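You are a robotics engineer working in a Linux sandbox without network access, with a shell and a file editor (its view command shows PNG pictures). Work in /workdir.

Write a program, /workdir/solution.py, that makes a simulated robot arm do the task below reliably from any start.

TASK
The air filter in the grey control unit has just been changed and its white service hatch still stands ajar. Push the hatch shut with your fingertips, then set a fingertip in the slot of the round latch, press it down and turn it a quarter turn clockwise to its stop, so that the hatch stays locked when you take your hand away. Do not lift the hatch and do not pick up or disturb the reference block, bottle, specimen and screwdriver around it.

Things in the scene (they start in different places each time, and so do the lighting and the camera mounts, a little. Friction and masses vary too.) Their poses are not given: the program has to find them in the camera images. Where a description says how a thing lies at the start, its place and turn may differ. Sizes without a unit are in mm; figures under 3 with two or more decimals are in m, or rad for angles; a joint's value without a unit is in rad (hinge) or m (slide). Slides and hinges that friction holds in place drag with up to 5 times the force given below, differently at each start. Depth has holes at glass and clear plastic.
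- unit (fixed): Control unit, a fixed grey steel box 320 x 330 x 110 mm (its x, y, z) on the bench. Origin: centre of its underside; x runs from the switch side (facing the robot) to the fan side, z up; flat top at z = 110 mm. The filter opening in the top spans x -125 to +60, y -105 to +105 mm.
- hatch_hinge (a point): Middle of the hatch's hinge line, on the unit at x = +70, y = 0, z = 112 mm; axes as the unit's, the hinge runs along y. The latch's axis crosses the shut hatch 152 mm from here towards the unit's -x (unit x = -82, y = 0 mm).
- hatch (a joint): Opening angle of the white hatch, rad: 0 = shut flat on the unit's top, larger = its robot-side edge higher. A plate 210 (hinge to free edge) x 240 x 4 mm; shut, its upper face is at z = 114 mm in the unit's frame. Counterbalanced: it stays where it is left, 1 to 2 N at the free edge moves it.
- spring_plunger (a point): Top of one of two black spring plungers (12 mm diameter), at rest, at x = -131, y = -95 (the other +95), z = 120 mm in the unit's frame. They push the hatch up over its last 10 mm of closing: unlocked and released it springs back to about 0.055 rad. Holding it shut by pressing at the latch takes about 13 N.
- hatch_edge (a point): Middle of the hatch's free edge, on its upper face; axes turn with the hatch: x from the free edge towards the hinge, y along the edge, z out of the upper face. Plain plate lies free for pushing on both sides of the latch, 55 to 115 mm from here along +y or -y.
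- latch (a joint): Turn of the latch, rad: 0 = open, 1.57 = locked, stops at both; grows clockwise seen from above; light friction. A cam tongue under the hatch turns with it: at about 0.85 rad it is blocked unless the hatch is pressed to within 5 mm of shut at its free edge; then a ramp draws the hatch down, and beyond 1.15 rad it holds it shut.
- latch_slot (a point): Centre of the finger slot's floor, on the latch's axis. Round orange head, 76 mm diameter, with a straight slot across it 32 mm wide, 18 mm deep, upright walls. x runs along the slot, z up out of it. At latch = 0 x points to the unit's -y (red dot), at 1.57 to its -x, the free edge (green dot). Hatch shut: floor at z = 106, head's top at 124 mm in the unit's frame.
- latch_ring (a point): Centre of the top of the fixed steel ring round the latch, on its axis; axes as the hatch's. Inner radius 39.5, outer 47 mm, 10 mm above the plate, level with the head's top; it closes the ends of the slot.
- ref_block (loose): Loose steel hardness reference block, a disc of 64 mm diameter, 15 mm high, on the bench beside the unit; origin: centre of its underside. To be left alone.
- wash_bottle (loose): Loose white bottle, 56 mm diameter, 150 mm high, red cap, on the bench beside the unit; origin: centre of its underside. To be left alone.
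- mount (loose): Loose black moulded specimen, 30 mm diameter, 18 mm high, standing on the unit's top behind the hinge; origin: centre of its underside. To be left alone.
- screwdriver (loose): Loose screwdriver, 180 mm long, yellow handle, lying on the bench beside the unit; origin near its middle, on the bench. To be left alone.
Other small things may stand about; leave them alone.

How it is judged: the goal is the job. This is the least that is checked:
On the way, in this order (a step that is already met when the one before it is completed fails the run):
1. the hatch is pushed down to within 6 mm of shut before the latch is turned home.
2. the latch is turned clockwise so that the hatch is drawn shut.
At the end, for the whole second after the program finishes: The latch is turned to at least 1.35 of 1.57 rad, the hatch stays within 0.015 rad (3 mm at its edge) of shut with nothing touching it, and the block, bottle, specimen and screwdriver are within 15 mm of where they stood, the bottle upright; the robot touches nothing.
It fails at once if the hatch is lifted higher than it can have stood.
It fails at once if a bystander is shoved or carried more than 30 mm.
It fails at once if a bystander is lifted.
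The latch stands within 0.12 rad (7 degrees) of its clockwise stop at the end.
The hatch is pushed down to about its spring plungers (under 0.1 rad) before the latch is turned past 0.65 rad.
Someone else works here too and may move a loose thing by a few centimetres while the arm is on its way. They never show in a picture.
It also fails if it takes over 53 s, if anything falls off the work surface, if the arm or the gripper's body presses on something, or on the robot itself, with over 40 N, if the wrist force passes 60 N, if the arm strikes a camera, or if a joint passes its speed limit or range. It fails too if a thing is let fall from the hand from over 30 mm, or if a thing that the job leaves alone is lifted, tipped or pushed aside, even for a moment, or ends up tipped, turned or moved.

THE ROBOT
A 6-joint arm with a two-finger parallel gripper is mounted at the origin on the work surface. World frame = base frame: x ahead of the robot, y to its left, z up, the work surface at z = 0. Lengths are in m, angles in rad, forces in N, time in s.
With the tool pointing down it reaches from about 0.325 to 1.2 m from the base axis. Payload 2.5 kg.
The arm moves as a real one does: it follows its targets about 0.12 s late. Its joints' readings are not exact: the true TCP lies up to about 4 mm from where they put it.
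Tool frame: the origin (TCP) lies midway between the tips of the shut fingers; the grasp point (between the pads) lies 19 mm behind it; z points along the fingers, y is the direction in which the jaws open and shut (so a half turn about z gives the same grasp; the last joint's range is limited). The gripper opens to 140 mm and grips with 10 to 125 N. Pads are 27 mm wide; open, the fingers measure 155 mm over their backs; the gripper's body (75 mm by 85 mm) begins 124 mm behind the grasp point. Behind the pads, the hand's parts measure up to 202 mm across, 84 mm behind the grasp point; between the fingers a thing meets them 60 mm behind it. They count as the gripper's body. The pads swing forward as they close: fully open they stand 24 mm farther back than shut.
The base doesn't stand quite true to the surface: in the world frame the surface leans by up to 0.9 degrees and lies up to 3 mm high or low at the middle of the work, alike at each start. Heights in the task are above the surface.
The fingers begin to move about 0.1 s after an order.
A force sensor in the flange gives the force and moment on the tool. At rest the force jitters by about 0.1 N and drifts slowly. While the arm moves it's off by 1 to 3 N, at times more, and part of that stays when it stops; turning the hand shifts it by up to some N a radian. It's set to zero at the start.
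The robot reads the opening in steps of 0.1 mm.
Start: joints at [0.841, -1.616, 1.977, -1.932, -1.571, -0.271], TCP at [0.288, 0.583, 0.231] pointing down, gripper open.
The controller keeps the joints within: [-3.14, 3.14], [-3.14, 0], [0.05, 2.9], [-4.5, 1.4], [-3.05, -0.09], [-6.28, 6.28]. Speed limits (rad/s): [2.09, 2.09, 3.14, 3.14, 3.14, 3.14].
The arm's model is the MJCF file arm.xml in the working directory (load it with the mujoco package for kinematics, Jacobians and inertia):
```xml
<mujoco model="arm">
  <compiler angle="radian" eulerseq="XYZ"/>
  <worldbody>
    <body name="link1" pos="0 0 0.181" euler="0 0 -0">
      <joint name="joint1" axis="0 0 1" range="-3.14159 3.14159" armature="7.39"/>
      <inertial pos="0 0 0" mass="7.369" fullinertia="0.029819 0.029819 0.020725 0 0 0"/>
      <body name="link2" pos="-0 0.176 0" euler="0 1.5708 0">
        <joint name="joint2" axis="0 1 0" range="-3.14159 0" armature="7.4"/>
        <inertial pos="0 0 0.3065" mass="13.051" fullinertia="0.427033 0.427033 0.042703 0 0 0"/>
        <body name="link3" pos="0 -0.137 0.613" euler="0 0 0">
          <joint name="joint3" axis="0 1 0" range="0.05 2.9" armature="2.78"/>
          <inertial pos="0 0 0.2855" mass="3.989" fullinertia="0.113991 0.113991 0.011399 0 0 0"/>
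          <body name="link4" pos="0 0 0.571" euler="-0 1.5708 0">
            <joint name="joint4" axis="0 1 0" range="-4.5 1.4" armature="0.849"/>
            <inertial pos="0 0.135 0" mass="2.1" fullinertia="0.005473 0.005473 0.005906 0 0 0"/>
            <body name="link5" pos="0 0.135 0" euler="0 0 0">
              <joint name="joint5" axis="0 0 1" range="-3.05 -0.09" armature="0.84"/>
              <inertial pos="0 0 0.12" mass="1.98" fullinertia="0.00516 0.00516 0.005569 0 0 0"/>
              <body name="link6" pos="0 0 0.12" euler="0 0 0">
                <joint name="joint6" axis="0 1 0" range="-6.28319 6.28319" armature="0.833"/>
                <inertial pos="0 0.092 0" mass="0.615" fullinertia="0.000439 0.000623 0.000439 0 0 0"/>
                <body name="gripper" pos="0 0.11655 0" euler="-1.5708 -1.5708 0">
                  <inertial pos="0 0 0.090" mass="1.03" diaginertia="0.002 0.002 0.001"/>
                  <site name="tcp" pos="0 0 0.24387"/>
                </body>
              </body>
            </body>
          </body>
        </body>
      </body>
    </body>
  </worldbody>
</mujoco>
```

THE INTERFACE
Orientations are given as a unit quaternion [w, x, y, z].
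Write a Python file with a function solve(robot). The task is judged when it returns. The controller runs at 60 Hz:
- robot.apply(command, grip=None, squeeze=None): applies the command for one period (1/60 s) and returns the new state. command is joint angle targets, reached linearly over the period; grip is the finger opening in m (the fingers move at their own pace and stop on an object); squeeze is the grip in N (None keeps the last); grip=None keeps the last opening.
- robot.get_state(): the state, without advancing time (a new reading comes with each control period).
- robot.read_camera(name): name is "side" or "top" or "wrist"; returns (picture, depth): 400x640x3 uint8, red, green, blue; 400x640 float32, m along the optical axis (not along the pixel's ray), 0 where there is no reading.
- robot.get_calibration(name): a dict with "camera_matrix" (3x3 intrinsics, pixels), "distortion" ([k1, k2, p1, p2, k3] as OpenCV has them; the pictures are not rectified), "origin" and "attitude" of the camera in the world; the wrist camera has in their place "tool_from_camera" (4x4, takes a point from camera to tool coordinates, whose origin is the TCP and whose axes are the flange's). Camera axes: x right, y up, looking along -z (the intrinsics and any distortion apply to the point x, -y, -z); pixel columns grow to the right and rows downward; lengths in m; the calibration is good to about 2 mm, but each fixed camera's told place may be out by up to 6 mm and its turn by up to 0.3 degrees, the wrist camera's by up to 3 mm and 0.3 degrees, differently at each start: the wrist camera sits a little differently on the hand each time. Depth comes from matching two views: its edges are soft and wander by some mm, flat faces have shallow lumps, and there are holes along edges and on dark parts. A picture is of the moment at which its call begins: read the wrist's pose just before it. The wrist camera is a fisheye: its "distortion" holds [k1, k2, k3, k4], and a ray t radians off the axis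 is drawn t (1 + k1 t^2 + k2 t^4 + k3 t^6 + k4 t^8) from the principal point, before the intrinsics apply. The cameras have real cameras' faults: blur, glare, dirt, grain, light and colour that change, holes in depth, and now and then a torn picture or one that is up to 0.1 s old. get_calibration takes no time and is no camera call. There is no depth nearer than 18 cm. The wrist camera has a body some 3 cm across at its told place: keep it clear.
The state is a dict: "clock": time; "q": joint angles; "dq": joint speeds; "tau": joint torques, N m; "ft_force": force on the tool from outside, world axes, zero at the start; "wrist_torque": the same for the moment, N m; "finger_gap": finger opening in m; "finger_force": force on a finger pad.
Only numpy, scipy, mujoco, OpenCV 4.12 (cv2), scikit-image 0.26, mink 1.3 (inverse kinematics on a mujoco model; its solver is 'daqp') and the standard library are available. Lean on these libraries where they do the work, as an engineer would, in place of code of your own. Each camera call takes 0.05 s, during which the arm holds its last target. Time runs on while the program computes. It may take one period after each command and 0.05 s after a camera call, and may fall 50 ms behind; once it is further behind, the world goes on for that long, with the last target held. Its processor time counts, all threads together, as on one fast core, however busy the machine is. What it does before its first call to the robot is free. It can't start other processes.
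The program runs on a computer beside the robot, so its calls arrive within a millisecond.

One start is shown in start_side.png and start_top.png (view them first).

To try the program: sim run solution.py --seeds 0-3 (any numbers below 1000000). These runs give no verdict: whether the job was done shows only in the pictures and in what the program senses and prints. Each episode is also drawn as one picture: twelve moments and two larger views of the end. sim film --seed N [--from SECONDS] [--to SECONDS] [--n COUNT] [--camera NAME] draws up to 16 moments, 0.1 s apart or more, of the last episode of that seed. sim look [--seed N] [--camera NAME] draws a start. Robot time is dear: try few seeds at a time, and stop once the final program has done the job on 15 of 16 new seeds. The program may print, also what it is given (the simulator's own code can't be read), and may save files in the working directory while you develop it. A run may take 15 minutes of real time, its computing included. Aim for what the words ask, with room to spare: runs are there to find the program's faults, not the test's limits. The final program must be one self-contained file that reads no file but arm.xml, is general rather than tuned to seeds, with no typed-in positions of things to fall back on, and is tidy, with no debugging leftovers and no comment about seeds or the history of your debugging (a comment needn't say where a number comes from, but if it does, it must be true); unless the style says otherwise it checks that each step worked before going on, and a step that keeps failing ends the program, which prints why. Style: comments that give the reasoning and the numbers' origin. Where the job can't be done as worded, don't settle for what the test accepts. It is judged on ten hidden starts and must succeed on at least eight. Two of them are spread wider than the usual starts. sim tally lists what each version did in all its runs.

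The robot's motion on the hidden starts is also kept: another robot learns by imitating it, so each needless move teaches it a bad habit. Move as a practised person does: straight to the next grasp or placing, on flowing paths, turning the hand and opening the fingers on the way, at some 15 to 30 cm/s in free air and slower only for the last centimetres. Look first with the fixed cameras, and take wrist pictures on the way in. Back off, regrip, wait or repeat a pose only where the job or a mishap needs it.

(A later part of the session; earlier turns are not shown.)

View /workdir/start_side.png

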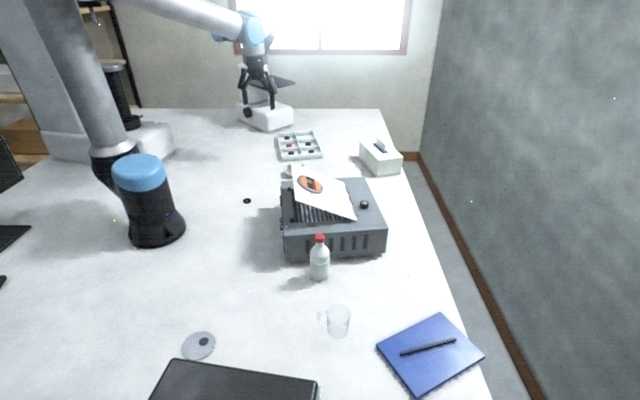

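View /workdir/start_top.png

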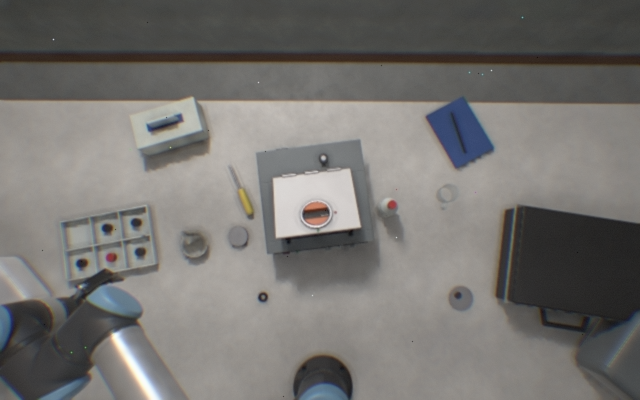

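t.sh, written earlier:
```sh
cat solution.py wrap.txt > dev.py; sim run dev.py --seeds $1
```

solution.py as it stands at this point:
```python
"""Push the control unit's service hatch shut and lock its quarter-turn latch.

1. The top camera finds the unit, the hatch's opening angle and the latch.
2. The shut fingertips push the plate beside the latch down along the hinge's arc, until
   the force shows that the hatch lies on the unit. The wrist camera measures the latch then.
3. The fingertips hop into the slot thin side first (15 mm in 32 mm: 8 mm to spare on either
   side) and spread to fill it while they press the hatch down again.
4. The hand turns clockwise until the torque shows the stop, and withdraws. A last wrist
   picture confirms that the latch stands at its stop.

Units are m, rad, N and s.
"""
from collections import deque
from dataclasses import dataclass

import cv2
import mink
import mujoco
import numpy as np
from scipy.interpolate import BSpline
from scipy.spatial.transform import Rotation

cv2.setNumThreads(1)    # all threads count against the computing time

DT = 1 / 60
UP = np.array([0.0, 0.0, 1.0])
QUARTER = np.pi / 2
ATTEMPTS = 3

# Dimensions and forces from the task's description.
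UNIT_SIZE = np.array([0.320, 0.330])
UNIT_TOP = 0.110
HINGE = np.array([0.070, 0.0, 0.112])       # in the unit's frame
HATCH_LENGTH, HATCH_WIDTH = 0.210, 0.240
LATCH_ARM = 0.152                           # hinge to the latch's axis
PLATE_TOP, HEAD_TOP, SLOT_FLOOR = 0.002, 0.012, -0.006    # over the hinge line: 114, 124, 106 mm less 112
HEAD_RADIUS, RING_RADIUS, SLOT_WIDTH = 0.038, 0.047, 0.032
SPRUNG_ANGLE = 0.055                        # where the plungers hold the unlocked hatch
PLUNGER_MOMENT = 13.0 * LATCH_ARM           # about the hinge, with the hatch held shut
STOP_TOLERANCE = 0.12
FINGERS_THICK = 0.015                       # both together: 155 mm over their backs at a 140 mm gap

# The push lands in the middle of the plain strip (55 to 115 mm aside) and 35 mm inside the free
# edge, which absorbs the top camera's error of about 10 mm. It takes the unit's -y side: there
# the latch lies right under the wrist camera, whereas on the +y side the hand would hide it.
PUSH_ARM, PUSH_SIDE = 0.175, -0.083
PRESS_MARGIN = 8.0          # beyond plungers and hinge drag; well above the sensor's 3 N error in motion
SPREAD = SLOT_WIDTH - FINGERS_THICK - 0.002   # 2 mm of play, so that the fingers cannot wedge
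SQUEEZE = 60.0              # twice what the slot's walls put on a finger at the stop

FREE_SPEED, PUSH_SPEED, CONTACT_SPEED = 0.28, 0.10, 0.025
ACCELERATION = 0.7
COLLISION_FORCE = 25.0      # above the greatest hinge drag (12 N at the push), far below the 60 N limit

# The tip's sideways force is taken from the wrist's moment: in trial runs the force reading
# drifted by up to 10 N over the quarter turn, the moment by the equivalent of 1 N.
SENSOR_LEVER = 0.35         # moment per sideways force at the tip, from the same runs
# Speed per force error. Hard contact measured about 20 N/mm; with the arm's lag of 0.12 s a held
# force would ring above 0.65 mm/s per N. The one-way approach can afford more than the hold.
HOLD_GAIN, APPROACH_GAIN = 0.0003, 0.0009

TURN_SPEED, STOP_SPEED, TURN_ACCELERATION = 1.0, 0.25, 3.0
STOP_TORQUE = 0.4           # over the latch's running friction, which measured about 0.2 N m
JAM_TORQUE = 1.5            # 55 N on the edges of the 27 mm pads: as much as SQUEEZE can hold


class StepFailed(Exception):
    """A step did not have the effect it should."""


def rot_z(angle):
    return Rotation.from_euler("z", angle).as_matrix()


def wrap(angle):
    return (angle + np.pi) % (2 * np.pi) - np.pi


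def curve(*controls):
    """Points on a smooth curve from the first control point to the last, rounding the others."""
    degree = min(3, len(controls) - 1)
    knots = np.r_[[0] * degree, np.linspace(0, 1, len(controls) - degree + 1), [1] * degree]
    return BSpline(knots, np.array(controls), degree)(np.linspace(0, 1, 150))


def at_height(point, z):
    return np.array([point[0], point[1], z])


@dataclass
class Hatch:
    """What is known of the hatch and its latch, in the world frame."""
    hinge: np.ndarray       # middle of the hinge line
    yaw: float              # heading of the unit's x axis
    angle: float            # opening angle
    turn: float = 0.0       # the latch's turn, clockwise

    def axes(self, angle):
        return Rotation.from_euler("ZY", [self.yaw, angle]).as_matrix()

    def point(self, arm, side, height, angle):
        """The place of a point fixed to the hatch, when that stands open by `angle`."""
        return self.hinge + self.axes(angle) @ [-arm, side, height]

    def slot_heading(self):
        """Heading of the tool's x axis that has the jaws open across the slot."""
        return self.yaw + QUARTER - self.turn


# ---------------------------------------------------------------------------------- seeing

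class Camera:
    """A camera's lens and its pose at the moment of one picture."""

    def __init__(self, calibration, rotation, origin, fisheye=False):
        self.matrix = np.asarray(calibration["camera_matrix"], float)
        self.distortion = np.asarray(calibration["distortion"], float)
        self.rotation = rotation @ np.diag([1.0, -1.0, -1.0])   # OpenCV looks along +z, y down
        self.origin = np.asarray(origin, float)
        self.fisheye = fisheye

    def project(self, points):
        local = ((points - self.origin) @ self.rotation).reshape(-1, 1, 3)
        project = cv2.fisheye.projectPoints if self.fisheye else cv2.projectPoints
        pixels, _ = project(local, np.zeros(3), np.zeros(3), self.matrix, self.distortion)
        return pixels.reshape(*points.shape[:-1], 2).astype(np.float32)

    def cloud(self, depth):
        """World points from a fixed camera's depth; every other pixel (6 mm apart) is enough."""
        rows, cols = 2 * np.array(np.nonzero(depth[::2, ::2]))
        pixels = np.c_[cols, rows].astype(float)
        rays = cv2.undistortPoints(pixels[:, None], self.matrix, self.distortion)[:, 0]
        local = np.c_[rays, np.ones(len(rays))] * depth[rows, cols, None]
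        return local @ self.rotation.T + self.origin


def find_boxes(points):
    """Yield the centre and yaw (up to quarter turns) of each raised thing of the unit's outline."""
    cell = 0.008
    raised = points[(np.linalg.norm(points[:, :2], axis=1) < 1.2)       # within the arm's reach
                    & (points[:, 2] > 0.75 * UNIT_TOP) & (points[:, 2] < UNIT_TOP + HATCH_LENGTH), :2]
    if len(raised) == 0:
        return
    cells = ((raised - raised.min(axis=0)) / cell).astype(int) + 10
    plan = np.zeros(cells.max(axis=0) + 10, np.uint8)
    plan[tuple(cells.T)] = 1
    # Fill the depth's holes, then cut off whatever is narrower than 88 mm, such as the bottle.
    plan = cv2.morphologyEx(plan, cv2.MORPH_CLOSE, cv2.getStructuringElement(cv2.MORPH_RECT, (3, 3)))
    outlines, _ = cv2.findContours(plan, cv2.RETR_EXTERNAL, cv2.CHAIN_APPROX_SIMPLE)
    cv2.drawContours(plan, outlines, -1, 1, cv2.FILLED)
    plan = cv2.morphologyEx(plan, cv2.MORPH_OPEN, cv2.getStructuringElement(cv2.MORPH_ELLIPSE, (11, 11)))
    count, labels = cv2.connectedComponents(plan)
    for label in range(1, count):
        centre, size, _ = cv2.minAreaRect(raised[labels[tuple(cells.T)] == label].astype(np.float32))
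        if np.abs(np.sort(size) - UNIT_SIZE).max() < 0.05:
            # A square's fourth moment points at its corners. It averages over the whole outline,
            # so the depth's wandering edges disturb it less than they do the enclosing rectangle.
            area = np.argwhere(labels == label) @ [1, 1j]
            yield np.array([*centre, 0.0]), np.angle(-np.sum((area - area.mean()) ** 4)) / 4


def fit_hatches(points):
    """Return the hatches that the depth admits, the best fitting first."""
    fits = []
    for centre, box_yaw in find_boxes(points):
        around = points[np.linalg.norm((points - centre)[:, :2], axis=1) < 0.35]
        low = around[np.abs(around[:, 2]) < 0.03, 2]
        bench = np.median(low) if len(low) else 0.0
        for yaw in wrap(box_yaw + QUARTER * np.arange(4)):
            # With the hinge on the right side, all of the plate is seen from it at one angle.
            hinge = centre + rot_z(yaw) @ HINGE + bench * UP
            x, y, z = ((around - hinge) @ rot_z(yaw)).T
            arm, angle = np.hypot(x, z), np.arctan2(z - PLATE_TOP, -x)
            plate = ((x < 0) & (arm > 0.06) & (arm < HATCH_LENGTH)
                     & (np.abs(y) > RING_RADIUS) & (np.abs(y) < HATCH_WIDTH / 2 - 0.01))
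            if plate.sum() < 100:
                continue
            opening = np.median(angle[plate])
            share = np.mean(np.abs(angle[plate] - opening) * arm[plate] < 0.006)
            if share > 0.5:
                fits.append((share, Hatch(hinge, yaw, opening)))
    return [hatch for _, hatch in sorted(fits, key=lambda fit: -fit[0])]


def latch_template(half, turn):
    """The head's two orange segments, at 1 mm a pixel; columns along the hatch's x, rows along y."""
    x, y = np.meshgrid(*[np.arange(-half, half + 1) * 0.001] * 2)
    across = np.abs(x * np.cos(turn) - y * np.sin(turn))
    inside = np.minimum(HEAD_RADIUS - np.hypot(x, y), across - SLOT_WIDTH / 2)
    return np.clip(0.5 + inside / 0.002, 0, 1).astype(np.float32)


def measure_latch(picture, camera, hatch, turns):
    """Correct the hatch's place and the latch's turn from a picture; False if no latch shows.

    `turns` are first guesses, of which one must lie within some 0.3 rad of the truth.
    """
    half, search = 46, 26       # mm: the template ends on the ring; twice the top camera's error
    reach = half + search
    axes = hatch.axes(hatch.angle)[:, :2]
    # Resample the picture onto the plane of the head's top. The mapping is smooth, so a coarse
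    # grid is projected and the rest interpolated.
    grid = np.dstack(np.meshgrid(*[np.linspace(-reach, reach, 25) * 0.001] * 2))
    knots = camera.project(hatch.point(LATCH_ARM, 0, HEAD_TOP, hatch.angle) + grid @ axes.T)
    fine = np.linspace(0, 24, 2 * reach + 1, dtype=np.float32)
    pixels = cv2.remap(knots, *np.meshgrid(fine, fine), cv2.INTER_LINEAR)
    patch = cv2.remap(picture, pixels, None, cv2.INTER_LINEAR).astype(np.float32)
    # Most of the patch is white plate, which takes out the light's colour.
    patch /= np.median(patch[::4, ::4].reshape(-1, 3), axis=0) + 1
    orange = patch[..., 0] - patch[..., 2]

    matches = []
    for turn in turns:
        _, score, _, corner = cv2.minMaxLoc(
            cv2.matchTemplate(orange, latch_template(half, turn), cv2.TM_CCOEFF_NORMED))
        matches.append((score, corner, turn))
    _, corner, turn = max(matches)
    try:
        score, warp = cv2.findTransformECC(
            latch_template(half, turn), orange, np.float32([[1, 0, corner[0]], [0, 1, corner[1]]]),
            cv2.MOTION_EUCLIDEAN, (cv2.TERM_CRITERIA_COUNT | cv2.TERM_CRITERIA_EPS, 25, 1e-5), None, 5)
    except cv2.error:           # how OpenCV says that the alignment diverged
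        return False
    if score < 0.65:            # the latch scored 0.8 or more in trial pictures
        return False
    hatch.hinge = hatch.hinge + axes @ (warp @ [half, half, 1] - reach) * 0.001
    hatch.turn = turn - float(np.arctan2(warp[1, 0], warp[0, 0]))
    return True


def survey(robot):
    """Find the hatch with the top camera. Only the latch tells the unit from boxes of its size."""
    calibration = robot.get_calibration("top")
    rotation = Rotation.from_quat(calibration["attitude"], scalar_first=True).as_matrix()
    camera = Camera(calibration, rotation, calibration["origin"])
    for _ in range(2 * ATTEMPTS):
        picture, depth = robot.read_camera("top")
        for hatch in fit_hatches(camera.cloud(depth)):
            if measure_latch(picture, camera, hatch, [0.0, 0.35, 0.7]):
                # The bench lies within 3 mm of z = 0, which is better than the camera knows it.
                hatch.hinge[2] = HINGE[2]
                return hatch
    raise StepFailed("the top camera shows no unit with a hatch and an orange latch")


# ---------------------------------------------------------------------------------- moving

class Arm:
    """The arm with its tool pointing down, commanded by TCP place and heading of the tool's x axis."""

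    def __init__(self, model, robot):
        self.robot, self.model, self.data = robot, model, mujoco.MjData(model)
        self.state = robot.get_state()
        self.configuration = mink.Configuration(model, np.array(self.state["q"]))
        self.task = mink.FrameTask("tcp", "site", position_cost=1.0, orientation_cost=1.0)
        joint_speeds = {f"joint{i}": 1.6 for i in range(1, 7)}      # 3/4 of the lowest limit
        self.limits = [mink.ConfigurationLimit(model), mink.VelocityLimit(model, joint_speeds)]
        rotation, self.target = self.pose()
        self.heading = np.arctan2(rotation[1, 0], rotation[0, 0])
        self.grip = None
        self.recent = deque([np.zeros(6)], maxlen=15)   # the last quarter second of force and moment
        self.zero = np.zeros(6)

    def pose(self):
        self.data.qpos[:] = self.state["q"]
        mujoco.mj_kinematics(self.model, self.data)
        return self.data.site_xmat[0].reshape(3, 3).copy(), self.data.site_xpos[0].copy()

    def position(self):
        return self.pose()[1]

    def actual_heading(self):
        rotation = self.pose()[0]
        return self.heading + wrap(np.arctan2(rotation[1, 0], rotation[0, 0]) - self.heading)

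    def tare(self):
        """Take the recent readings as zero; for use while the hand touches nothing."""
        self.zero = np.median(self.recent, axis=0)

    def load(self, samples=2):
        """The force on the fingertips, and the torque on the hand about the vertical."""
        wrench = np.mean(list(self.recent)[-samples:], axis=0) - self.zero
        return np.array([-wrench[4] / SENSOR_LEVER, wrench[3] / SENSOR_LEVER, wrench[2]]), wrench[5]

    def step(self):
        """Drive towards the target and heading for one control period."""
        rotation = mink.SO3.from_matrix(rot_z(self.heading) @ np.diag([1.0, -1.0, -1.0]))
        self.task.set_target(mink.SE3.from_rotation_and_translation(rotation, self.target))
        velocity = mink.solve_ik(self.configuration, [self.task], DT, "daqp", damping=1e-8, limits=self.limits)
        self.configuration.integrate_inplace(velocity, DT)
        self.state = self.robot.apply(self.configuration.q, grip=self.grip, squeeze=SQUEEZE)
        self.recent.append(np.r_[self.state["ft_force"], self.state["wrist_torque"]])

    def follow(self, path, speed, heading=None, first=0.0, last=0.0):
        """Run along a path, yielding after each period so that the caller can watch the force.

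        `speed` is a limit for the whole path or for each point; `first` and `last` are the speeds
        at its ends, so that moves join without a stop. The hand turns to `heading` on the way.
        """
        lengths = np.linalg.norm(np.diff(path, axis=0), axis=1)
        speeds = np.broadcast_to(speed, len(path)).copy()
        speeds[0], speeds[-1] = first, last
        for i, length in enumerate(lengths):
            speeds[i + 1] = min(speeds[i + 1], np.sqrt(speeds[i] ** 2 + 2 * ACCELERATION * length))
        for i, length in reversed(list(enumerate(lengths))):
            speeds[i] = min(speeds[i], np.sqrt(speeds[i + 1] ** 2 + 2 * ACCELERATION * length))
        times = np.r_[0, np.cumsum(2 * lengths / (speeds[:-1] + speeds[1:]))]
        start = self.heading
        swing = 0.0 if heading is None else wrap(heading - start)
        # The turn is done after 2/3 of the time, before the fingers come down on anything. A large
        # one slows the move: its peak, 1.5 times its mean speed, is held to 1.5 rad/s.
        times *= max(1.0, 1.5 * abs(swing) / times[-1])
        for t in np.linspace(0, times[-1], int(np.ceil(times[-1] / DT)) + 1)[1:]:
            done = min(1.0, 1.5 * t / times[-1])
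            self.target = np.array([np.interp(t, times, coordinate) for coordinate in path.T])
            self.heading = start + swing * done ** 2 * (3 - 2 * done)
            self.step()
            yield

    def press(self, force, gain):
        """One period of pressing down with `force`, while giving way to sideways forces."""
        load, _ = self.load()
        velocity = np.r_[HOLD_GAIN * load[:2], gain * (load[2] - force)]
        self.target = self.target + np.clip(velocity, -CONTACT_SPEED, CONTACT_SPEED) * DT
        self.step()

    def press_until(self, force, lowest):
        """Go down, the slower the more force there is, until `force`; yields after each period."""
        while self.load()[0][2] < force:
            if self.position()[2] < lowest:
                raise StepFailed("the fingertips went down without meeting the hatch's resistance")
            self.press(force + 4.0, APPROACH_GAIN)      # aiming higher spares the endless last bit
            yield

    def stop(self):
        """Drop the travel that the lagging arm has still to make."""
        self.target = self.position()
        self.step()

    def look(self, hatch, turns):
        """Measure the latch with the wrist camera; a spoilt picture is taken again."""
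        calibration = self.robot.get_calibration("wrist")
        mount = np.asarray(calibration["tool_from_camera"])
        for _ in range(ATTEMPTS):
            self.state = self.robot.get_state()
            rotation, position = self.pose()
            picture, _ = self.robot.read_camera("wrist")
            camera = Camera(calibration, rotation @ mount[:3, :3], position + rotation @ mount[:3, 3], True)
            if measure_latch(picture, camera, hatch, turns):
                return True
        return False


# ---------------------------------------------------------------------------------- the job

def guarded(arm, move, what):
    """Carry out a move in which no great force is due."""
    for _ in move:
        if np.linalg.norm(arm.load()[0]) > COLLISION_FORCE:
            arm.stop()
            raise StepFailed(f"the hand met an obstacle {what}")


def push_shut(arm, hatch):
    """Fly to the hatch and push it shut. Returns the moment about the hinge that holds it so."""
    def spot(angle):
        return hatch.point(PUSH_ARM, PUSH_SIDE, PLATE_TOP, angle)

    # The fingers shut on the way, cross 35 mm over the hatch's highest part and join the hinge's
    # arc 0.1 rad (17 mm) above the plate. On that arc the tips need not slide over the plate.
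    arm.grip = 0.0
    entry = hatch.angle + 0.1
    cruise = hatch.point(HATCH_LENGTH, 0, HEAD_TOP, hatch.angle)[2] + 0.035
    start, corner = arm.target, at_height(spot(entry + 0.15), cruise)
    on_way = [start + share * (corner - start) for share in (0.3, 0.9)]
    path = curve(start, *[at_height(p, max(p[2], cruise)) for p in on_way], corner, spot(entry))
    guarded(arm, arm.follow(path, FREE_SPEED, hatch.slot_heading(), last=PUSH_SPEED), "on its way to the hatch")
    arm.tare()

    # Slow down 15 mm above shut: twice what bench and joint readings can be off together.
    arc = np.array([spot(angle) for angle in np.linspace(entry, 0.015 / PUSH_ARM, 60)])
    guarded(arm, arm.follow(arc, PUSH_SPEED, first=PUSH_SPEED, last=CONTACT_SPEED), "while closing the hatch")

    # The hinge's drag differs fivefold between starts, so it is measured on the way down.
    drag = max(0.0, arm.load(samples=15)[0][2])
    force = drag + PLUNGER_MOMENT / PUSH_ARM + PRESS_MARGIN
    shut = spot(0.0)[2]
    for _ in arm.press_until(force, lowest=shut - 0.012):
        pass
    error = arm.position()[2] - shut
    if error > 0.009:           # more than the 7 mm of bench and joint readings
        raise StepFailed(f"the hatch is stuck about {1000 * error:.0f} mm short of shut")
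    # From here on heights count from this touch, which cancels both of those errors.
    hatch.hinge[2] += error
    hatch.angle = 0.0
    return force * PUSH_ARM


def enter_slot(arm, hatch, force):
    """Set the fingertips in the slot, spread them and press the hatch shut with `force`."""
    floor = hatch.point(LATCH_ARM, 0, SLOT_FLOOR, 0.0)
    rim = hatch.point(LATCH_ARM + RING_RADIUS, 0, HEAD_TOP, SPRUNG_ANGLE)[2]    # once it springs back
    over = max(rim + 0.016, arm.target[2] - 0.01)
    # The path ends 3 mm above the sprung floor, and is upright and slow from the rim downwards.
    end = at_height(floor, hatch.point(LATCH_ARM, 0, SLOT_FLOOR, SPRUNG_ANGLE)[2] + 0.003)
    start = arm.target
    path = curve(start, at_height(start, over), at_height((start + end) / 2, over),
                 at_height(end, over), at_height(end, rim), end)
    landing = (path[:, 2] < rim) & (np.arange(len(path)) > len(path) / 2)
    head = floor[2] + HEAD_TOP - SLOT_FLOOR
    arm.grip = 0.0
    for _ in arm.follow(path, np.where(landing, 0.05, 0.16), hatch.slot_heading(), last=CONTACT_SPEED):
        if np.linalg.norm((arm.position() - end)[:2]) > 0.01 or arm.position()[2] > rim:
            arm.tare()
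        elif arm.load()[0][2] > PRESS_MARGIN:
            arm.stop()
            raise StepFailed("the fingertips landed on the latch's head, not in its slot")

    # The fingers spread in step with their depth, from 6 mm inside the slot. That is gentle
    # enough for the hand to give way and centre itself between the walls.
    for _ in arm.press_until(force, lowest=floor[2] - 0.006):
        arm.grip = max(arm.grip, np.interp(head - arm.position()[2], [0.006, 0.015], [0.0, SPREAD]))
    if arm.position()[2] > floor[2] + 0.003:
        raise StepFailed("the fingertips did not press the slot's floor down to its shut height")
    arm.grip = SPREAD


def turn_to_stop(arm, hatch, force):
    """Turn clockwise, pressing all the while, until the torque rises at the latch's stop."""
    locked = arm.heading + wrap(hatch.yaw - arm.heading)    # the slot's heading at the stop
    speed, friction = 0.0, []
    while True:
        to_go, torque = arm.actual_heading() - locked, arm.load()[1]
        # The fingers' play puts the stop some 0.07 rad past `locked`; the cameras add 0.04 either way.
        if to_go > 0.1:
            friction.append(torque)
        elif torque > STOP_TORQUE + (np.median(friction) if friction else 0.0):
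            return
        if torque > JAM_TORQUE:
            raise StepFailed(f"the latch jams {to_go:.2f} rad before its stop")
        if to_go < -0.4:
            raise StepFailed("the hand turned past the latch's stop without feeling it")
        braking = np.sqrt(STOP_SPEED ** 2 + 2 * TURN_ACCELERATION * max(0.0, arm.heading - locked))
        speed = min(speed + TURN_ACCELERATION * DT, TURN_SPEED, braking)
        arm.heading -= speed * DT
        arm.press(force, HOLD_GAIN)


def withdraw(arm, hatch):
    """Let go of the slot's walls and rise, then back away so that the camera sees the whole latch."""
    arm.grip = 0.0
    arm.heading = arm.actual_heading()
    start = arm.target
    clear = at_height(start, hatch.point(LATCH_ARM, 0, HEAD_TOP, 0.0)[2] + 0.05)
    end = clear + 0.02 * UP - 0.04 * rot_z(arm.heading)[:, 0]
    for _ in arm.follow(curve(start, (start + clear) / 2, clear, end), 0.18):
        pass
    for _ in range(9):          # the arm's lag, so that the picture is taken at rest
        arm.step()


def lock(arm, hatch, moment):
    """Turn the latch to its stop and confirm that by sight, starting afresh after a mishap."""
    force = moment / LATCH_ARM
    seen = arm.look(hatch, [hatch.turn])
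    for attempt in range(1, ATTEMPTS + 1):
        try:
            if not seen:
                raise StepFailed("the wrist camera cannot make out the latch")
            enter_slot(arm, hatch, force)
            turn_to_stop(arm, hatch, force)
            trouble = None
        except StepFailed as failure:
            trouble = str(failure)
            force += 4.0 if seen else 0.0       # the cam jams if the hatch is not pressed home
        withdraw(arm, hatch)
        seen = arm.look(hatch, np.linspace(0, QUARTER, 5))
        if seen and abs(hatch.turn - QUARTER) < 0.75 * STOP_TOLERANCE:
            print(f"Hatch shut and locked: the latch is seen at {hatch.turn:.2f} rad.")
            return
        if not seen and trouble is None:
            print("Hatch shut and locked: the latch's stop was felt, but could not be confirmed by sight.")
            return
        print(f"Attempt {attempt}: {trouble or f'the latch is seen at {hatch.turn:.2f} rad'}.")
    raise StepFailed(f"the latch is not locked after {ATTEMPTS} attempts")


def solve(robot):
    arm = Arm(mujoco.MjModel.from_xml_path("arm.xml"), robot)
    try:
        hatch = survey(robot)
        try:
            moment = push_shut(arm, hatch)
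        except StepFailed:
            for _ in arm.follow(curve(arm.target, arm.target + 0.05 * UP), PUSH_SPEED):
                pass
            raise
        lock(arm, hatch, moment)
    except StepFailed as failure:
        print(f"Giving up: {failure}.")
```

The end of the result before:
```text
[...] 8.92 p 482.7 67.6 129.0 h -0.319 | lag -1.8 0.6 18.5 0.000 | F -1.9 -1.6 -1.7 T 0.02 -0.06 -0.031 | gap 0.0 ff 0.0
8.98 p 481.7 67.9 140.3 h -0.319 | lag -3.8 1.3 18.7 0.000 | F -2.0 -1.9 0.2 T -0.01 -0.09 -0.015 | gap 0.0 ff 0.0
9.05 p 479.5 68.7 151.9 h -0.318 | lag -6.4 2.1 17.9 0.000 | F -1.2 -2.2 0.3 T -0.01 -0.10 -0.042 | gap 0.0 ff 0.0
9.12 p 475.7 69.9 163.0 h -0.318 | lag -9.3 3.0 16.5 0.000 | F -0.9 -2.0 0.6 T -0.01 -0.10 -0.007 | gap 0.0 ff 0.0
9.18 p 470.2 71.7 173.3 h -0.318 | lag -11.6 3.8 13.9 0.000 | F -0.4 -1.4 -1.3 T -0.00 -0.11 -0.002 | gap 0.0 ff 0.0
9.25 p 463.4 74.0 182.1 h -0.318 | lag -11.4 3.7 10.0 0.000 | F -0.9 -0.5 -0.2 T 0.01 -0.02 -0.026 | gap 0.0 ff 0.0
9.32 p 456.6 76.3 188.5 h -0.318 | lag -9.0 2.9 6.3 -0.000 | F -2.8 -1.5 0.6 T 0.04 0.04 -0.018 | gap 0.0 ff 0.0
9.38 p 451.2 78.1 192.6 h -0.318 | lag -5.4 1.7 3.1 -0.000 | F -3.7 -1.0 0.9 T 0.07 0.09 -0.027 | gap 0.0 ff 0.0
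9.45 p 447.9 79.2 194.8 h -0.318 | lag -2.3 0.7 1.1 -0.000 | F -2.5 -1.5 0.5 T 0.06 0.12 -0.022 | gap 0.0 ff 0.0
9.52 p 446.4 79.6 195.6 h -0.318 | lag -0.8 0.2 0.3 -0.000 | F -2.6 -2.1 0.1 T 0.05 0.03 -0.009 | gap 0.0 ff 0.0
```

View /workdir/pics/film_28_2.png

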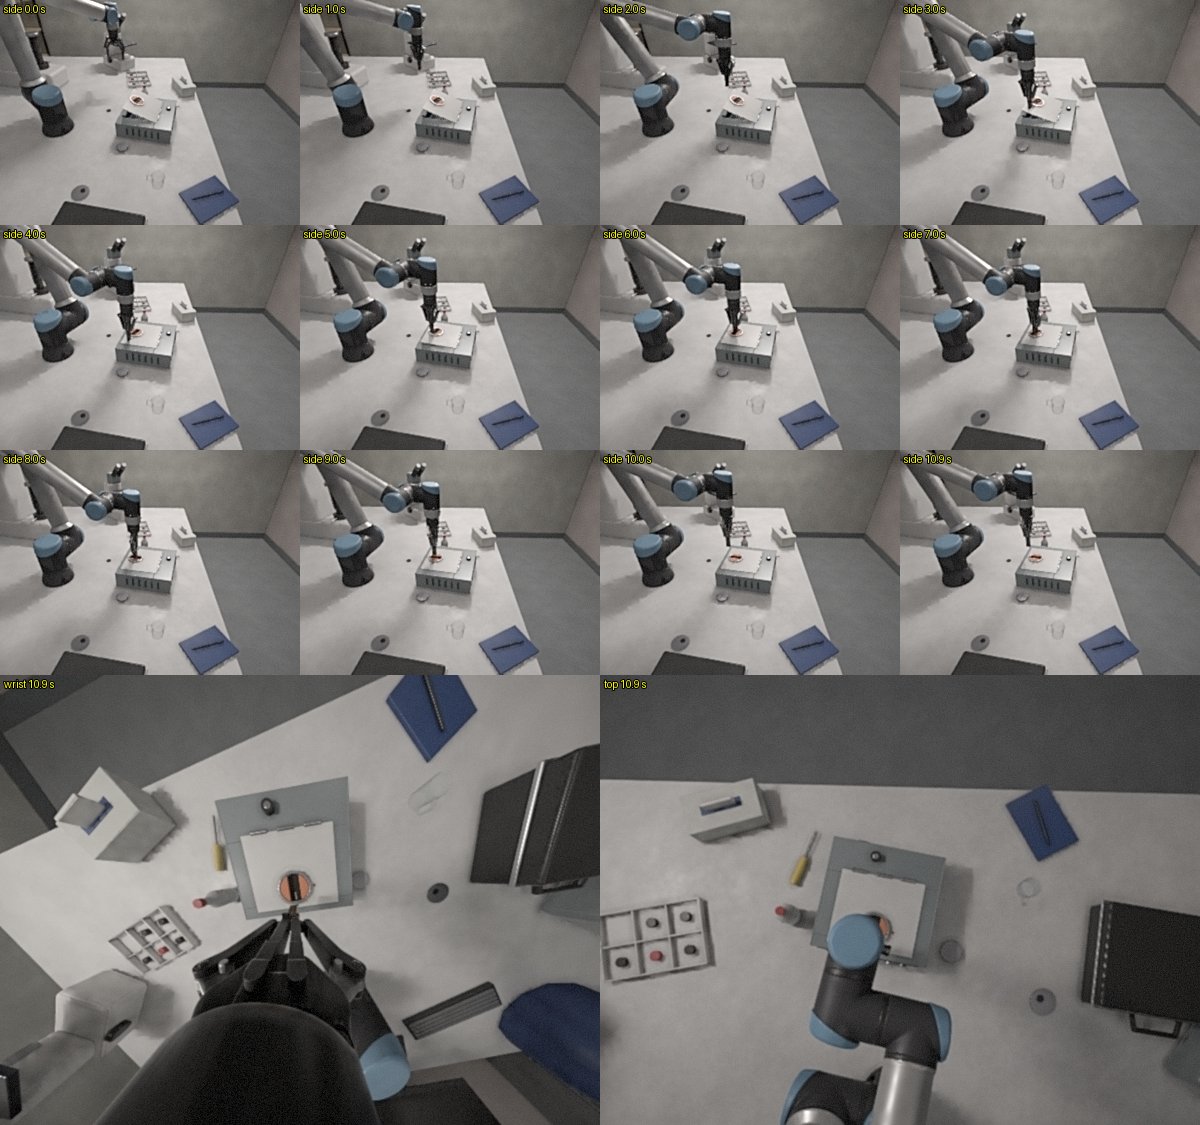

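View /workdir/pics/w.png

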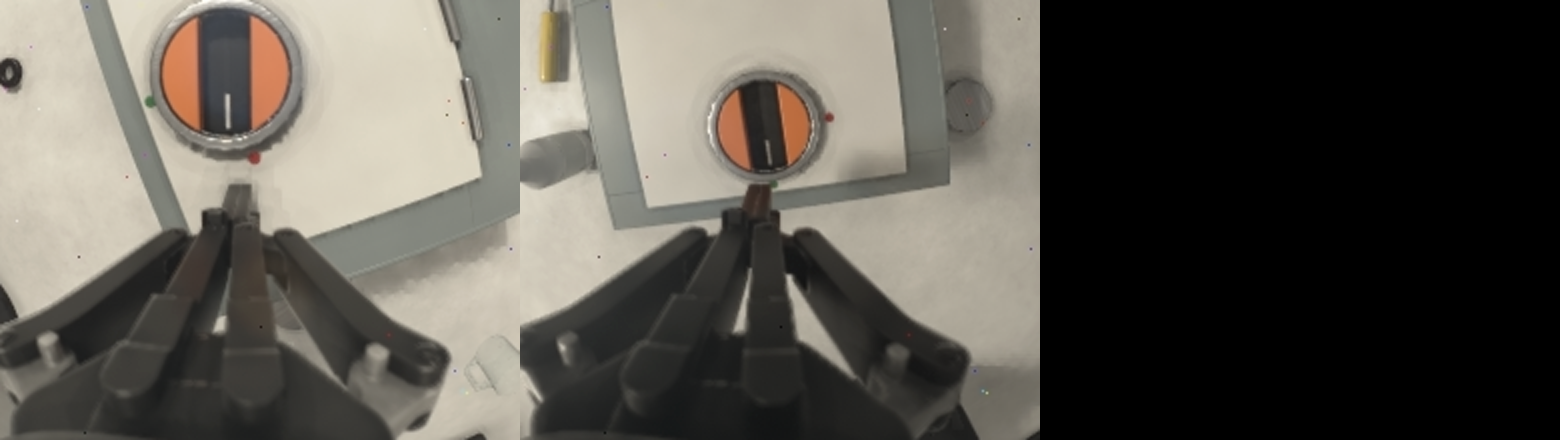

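```bash
cd /workdir; cat > chk.py <<'E'
import pickle,glob,numpy as np,cv2,mujoco,solution as S
m=mujoco.MjModel.from_xml_path('arm.xml')
class R:
    def get_calibration(s,n): return s.p[3]
    def read_camera(s,n): return s.p[2]
    def get_state(s): return s.p[1]
for f in sorted(glob.glob('data/r_*')):
    log,pics=pickle.load(open(f,'rb'));r=R();r.p=pics[0];h=S.survey(r);h.angle=0
    out=[]
    for p in pics[1:]:
        r.p=p;a=S.Arm(m,r);a.look(h,np.linspace(0,1.57,5));Rr,t=a.pose();M=p[3]['tool_from_camera'];cam=S.Camera(p[3],Rr@M[:3,:3],t+Rr@M[:3,3],True)
        dp=p[2][1];v,u=np.nonzero(dp);n=cv2.fisheye.undistortPoints(np.c_[u,v][:,None].astype(float),cam.matrix,cam.distortion)[:,0]
        P=(np.c_[n,np.ones(len(n))]*dp[v,u,None])@cam.rotation.T+cam.origin
        x,y,z=((P-h.hinge)@S.rot_z(h.yaw)).T
        pl=(x<-.01)&(x>-.2)&(y>.055)&(y<.11)&(abs(z)<.025); bx=(x<-.01)&(x>-.2)&(y>.132)&(y<.153)&(abs(z)<.025)
        out.append('tilt plate-box %.4f turn %.3f tcpz %.1f'%(np.polyfit(-x[pl],z[pl],1)[0]-np.polyfit(-x[bx],z[bx],1)[0],h.turn,t[2]*1e3))
    print(f,out)
# clearance
class Done(Exception): pass
class A:
    def follow(s,path,*a,**k): s.path=path; raise Done
rng=np.random.default_rng(0);res=[]
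for i in range(1500):
    h=S.Hatch(np.array([rng.uniform(.58,.78),rng.uniform(-.28,.28),.112]),rng.uniform(-1.1,1.1),rng.uniform(.12,.8))
    a=A();a.target=np.array([.288,.583,.231])
    try:S.push_shut(a,h)
    except Done:pass
    tips=(a.path[:,None]+np.array([[.0075*i,.0135*j,0] for i in(-1,1) for j in(-1,1)])@S.rot_z(h.yaw).T).reshape(-1,3)
    x,y,z=((tips-h.hinge)@h.axes(h.angle)).T
    d=lambda *c:np.linalg.norm(np.maximum(np.array(c),0),axis=0).min()
    res.append((d(abs(x+.105)-.105,abs(y)-.12,z-.002),d(np.hypot(x+.152,y)-.047,z-.012),np.hypot(*a.path[:,:2].T).min(),h.angle,h.yaw))
res=np.array(res);print(res[res[:,:3].argmin(0)].round(3))
E
python3 chk.py
```

```text
data/r_36552.pkl ['tilt plate-box -0.0036 turn 0.329 tcpz 115.4', 'tilt plate-box 0.0035 turn 1.554 tcpz 195.3']
data/r_48448.pkl ['tilt plate-box -0.0034 turn 0.223 tcpz 115.8', 'tilt plate-box 0.0043 turn 1.566 tcpz 195.7']
data/r_52546.pkl ['tilt plate-box -0.0018 turn 0.290 tcpz 115.9', 'tilt plate-box 0.0043 turn 1.571 tcpz 195.8']
data/r_94594.pkl ['tilt plate-box -0.0035 turn 0.294 tcpz 115.4', 'tilt plate-box 0.0041 turn 1.558 tcpz 195.3']
[[ 0.012  0.028  0.477  0.799  0.056]
 [ 0.017  0.025  0.504  0.12   0.784]
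 [ 0.016  0.026  0.367  0.186 -0.449]]
```

```bash
cd /workdir; python3 - <<'E'
s=open('solution.py').read()
def rep(a,b):
    global s
    assert a in s,a
    s=s.replace(a,b)
rep("""    # Slow down 15 mm above shut: twice what bench and joint readings can be off together.
""","""    # Slow down 15 mm above shut, which is beyond HEIGHT_ERROR and the plungers' reach.
""")
rep("lowest=shut - 0.012","lowest=shut - HEIGHT_ERROR")
rep("    if error > 0.009:           # more than the 7 mm of bench and joint readings\n","    if error > HEIGHT_ERROR:\n")
rep("which cancels both of those errors.","which cancels the bench's and the joints' errors.")
rep("FINGERS_THICK = 0.015 ","HEIGHT_ERROR = 0.011                        # bench level 3 mm, its lean over 0.25 m 4 mm, joints 4 mm\nFINGERS_THICK = 0.015 ")
rep("# The fingers' play puts the stop some 0.07 rad past `locked`; the cameras add 0.04 either way.","# With the fingers' play, the torque built up as late as 0.14 rad past `locked` in trial runs.")
rep("which measured about 0.2 N m","which measured 0.2 to 0.3 N m")
rep("# The bench lies within 3 mm of z = 0, which is better than the camera knows it.","# The camera's height may be 6 mm out and its depth more; the bench is nearer z = 0.")
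open('solution.py','w').write(s)
E
cat solution.py > dev.py; cat >> dev.py <<'E'
_e,_t=enter_slot,turn_to_stop
n=[0,0]
def enter_slot(arm,hatch,force):
    n[0]+=1
    if n[0]==1: hatch.hinge=hatch.hinge+0.014*rot_z(hatch.slot_heading())[:,1]
    _e(arm,hatch,force)
def turn_to_stop(arm,hatch,force):
    n[1]+=1
    if n[1]==1:
        for _ in range(45):
            arm.heading-=0.8*DT; arm.press(force,HOLD_GAIN)
        return
    _t(arm,hatch,force)
E
cat wrap.txt >> dev.py; sim run dev.py --seeds 3,17
```

```text
seed 3: ran (16.55 s)
  peaks (forces smoothed over 0.04 s; joint_speed as a share of its limit): {'wrist_N': 39.18, 'joint_speed': 0.33}
  printed:
    Attempt 1: the fingertips landed on the latch's head, not in its slot.
    Attempt 2: the latch is seen at 0.63 rad.
    Hatch shut and locked: the latch is seen at 1.56 rad.
    data/r_91788.pkl
seed 17: ran (16.14 s, 0.11 s of it while the program computed)
  peaks (forces smoothed over 0.04 s; joint_speed as a share of its limit): {'wrist_N': 38.72, 'joint_speed': 0.32}
  printed:
    Attempt 1: the fingertips landed on the latch's head, not in its slot.
    Attempt 2: the latch is seen at 0.73 rad.
    Hatch shut and locked: the latch is seen at 1.56 rad.
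    data/r_63852.pkl
seed 3 drawn, picture: /workdir/pics/film_30_3.png
seed 17 drawn, picture: /workdir/pics/film_30_17.png
2 run
```

```bash
cd /workdir; sed -i 's/scored 0.8 or more in trial pictures/scored from about 0.8 up in trial pictures/' solution.py; sim run solution.py --seeds 1000-1007 | grep -v printed
```

```text
seed 1000: ran (10.17 s, 0.07 s of it while the program computed)
  peaks (forces smoothed over 0.04 s; joint_speed as a share of its limit): {'wrist_N': 33.33, 'joint_speed': 0.32}
    Hatch shut and locked: the latch is seen at 1.55 rad.
seed 1001: ran (11.65 s, 0.05 s of it while the program computed)
  peaks (forces smoothed over 0.04 s; joint_speed as a share of its limit): {'wrist_N': 31.71, 'joint_speed': 0.36}
    Hatch shut and locked: the latch is seen at 1.54 rad.
seed 1002: ran (11.38 s)
  peaks (forces smoothed over 0.04 s; joint_speed as a share of its limit): {'wrist_N': 31.87, 'joint_speed': 0.32}
    Hatch shut and locked: the latch is seen at 1.57 rad.
seed 1003: ran (11.23 s)
  peaks (forces smoothed over 0.04 s; joint_speed as a share of its limit): {'wrist_N': 32.65, 'joint_speed': 0.34}
    Hatch shut and locked: the latch is seen at 1.55 rad.
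seed 1004: ran (11.42 s)
  peaks (forces smoothed over 0.04 s; joint_speed as a share of its limit): {'wrist_N': 35.22, 'joint_speed': 0.33}
    Hatch shut and locked: the latch is seen at 1.57 rad.
seed 1005: ran (10.08 s)
  peaks (forces smoothed over 0.04 s; joint_speed as a share of its limit): {'wrist_N': 33.17, 'joint_speed': 0.32}
    Hatch shut and locked: the latch is seen at 1.56 rad.
seed 1006: ran (11.27 s)
  peaks (forces smoothed over 0.04 s; joint_speed as a share of its limit): {'wrist_N': 34.21, 'joint_speed': 0.32}
    Hatch shut and locked: the latch is seen at 1.57 rad.
seed 1007: ran (10.55 s)
  peaks (forces smoothed over 0.04 s; joint_speed as a share of its limit): {'wrist_N': 32.01, 'joint_speed': 0.32}
    Hatch shut and locked: the latch is seen at 1.58 rad.
seed 1000 drawn, picture: /workdir/pics/film_38_1000.png
seed 1001 drawn, picture: /workdir/pics/film_38_1001.png
seed 1002 drawn, picture: /workdir/pics/film_38_1002.png
seed 1003 drawn, picture: /workdir/pics/film_38_1003.png
seed 1004 drawn, picture: /workdir/pics/film_38_1004.png
seed 1005 drawn, picture: /workdir/pics/film_38_1005.png
seed 1006 drawn, picture: /workdir/pics/film_38_1006.png
seed 1007 drawn, picture: /workdir/pics/film_38_1007.png
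8 run
```

```bash
cd /workdir; sim run solution.py --seeds 1008-1015 | grep -v -e printed -e drawn; python3 - <<'E'
import cv2,glob,numpy as np
f=sorted(glob.glob('pics/film_*_10??.png'),key=lambda s:s[-8:]);a=[];b=[]
for p in f:
    im=cv2.imread(p); a.append(im[740:980,150:450])
    b.append(np.vstack([cv2.resize(im[70:200,70:230],(200,162)),cv2.resize(im[520:650,970:1130],(200,162))]))
cv2.imwrite('pics/a.png',np.vstack([np.hstack(a[i:i+4]) for i in range(0,16,4)]))
cv2.imwrite('pics/b.png',np.vstack([np.hstack(b[i:i+8]) for i in range(0,16,8)]))
E
sim tally
```

View /workdir/pics/a.png

View /workdir/pics/b.png

```text
seed 1008: ran (11.23 s)
  peaks (forces smoothed over 0.04 s; joint_speed as a share of its limit): {'wrist_N': 33.55, 'joint_speed': 0.32}
    Hatch shut and locked: the latch is seen at 1.59 rad.
seed 1009: ran (10.57 s)
  peaks (forces smoothed over 0.04 s; joint_speed as a share of its limit): {'wrist_N': 31.83, 'joint_speed': 0.32}
    Hatch shut and locked: the latch is seen at 1.58 rad.
seed 1010: ran (11.18 s)
  peaks (forces smoothed over 0.04 s; joint_speed as a share of its limit): {'wrist_N': 32.41, 'joint_speed': 0.33}
    Hatch shut and locked: the latch is seen at 1.54 rad.
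seed 1011: ran (11.13 s)
  peaks (forces smoothed over 0.04 s; joint_speed as a share of its limit): {'wrist_N': 33.42, 'joint_speed': 0.32}
    Hatch shut and locked: the latch is seen at 1.56 rad.
seed 1012: ran (10.8 s)
  peaks (forces smoothed over 0.04 s; joint_speed as a share of its limit): {'wrist_N': 32.66, 'joint_speed': 0.34}
    Hatch shut and locked: the latch is seen at 1.55 rad.
seed 1013: ran (11.57 s)
  peaks (forces smoothed over 0.04 s; joint_speed as a share of its limit): {'wrist_N': 38.36, 'joint_speed': 0.35}
    Hatch shut and locked: the latch is seen at 1.56 rad.
seed 1014: ran (10.87 s)
  peaks (forces smoothed over 0.04 s; joint_speed as a share of its limit): {'wrist_N': 31.88, 'joint_speed': 0.33}
    Hatch shut and locked: the latch is seen at 1.56 rad.
seed 1015: ran (10.47 s)
  peaks (forces smoothed over 0.04 s; joint_speed as a share of its limit): {'wrist_N': 33.79, 'joint_speed': 0.32}
    Hatch shut and locked: the latch is seen at 1.58 rad.
8 run
version 1, grab.py: 6 runs, on seeds 0-5; peak wrist force 0 N, highest fall 0 mm, largest shift of a thing to be left alone 0 mm
version 2, dev.py: 2 runs, on seeds 0-1; peak wrist force 37 N, highest fall 0 mm, largest shift of a thing to be left alone 0 mm
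version 3, grab.py: 16 runs, on seeds 6-21; peak wrist force 0 N, highest fall 0 mm, largest shift of a thing to be left alone 0 mm
version 4, dev.py: 4 runs, on seeds 0,2,5,9; peak wrist force 33 N, highest fall 0 mm, largest shift of a thing to be left alone 0 mm
version 5, dev.py: 2 runs, on seeds 3,17; peak wrist force 39 N, highest fall 0 mm, largest shift of a thing to be left alone 0 mm
version 6, solution.py as it stands: 16 runs, on seeds 1000-1015; peak wrist force 38 N, highest fall 0 mm, largest shift of a thing to be left alone 0 mm
```

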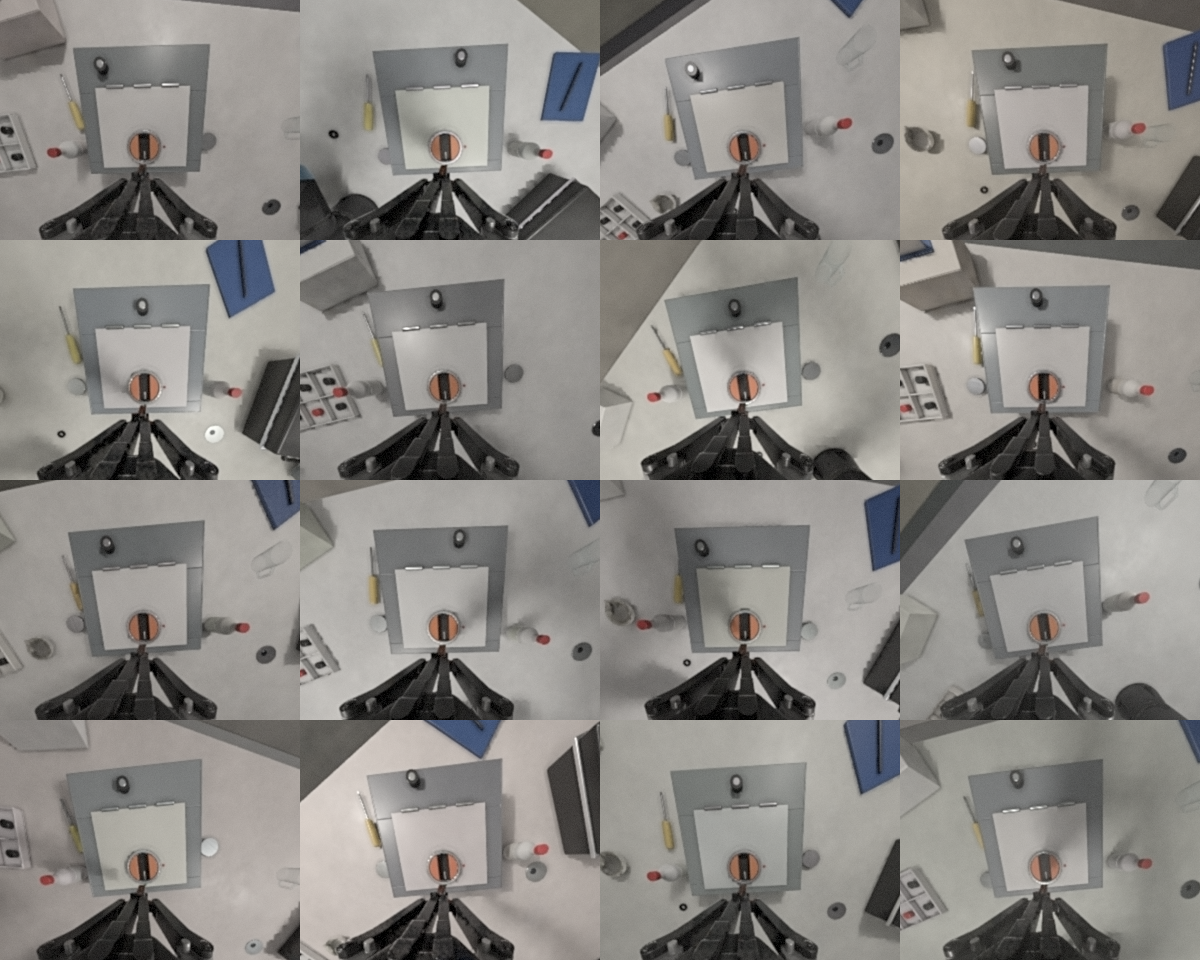

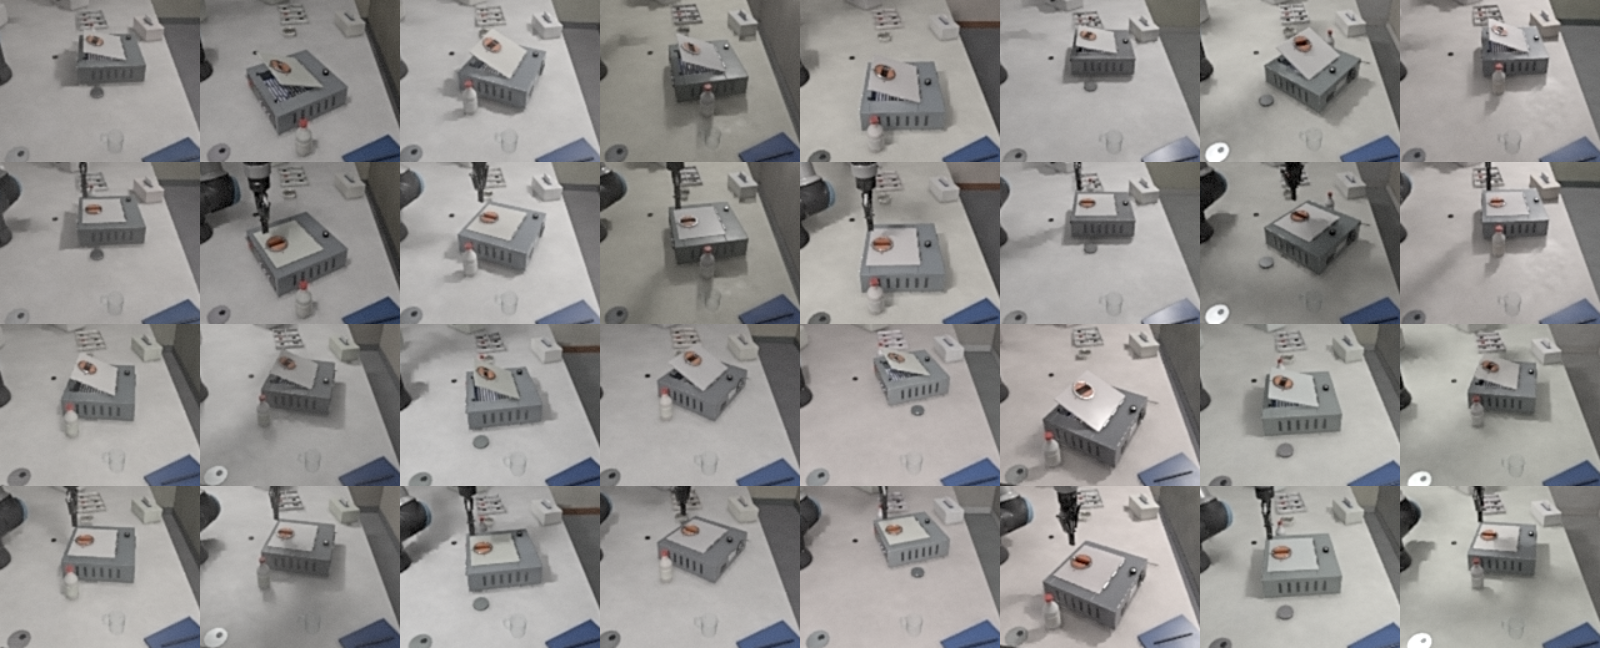

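```bash
cd /workdir; rm -rf data dev.py grab.py wrap.txt t.sh off.py chk.py lg.py v.py p.py out.txt __pycache__; ls; grep -n -i -e seed -e 'print(' solution.py
```

```text
arm.xml
pics
solution.py
start_side.png
start_top.png
480:            print(f"Hatch shut and locked: the latch is seen at {hatch.turn:.2f} rad.")
483:            print("Hatch shut and locked: the latch's stop was felt, but could not be confirmed by sight.")
485:        print(f"Attempt {attempt}: {trouble or f'the latch is seen at {hatch.turn:.2f} rad'}.")
501:        print(f"Giving up: {failure}.")
```

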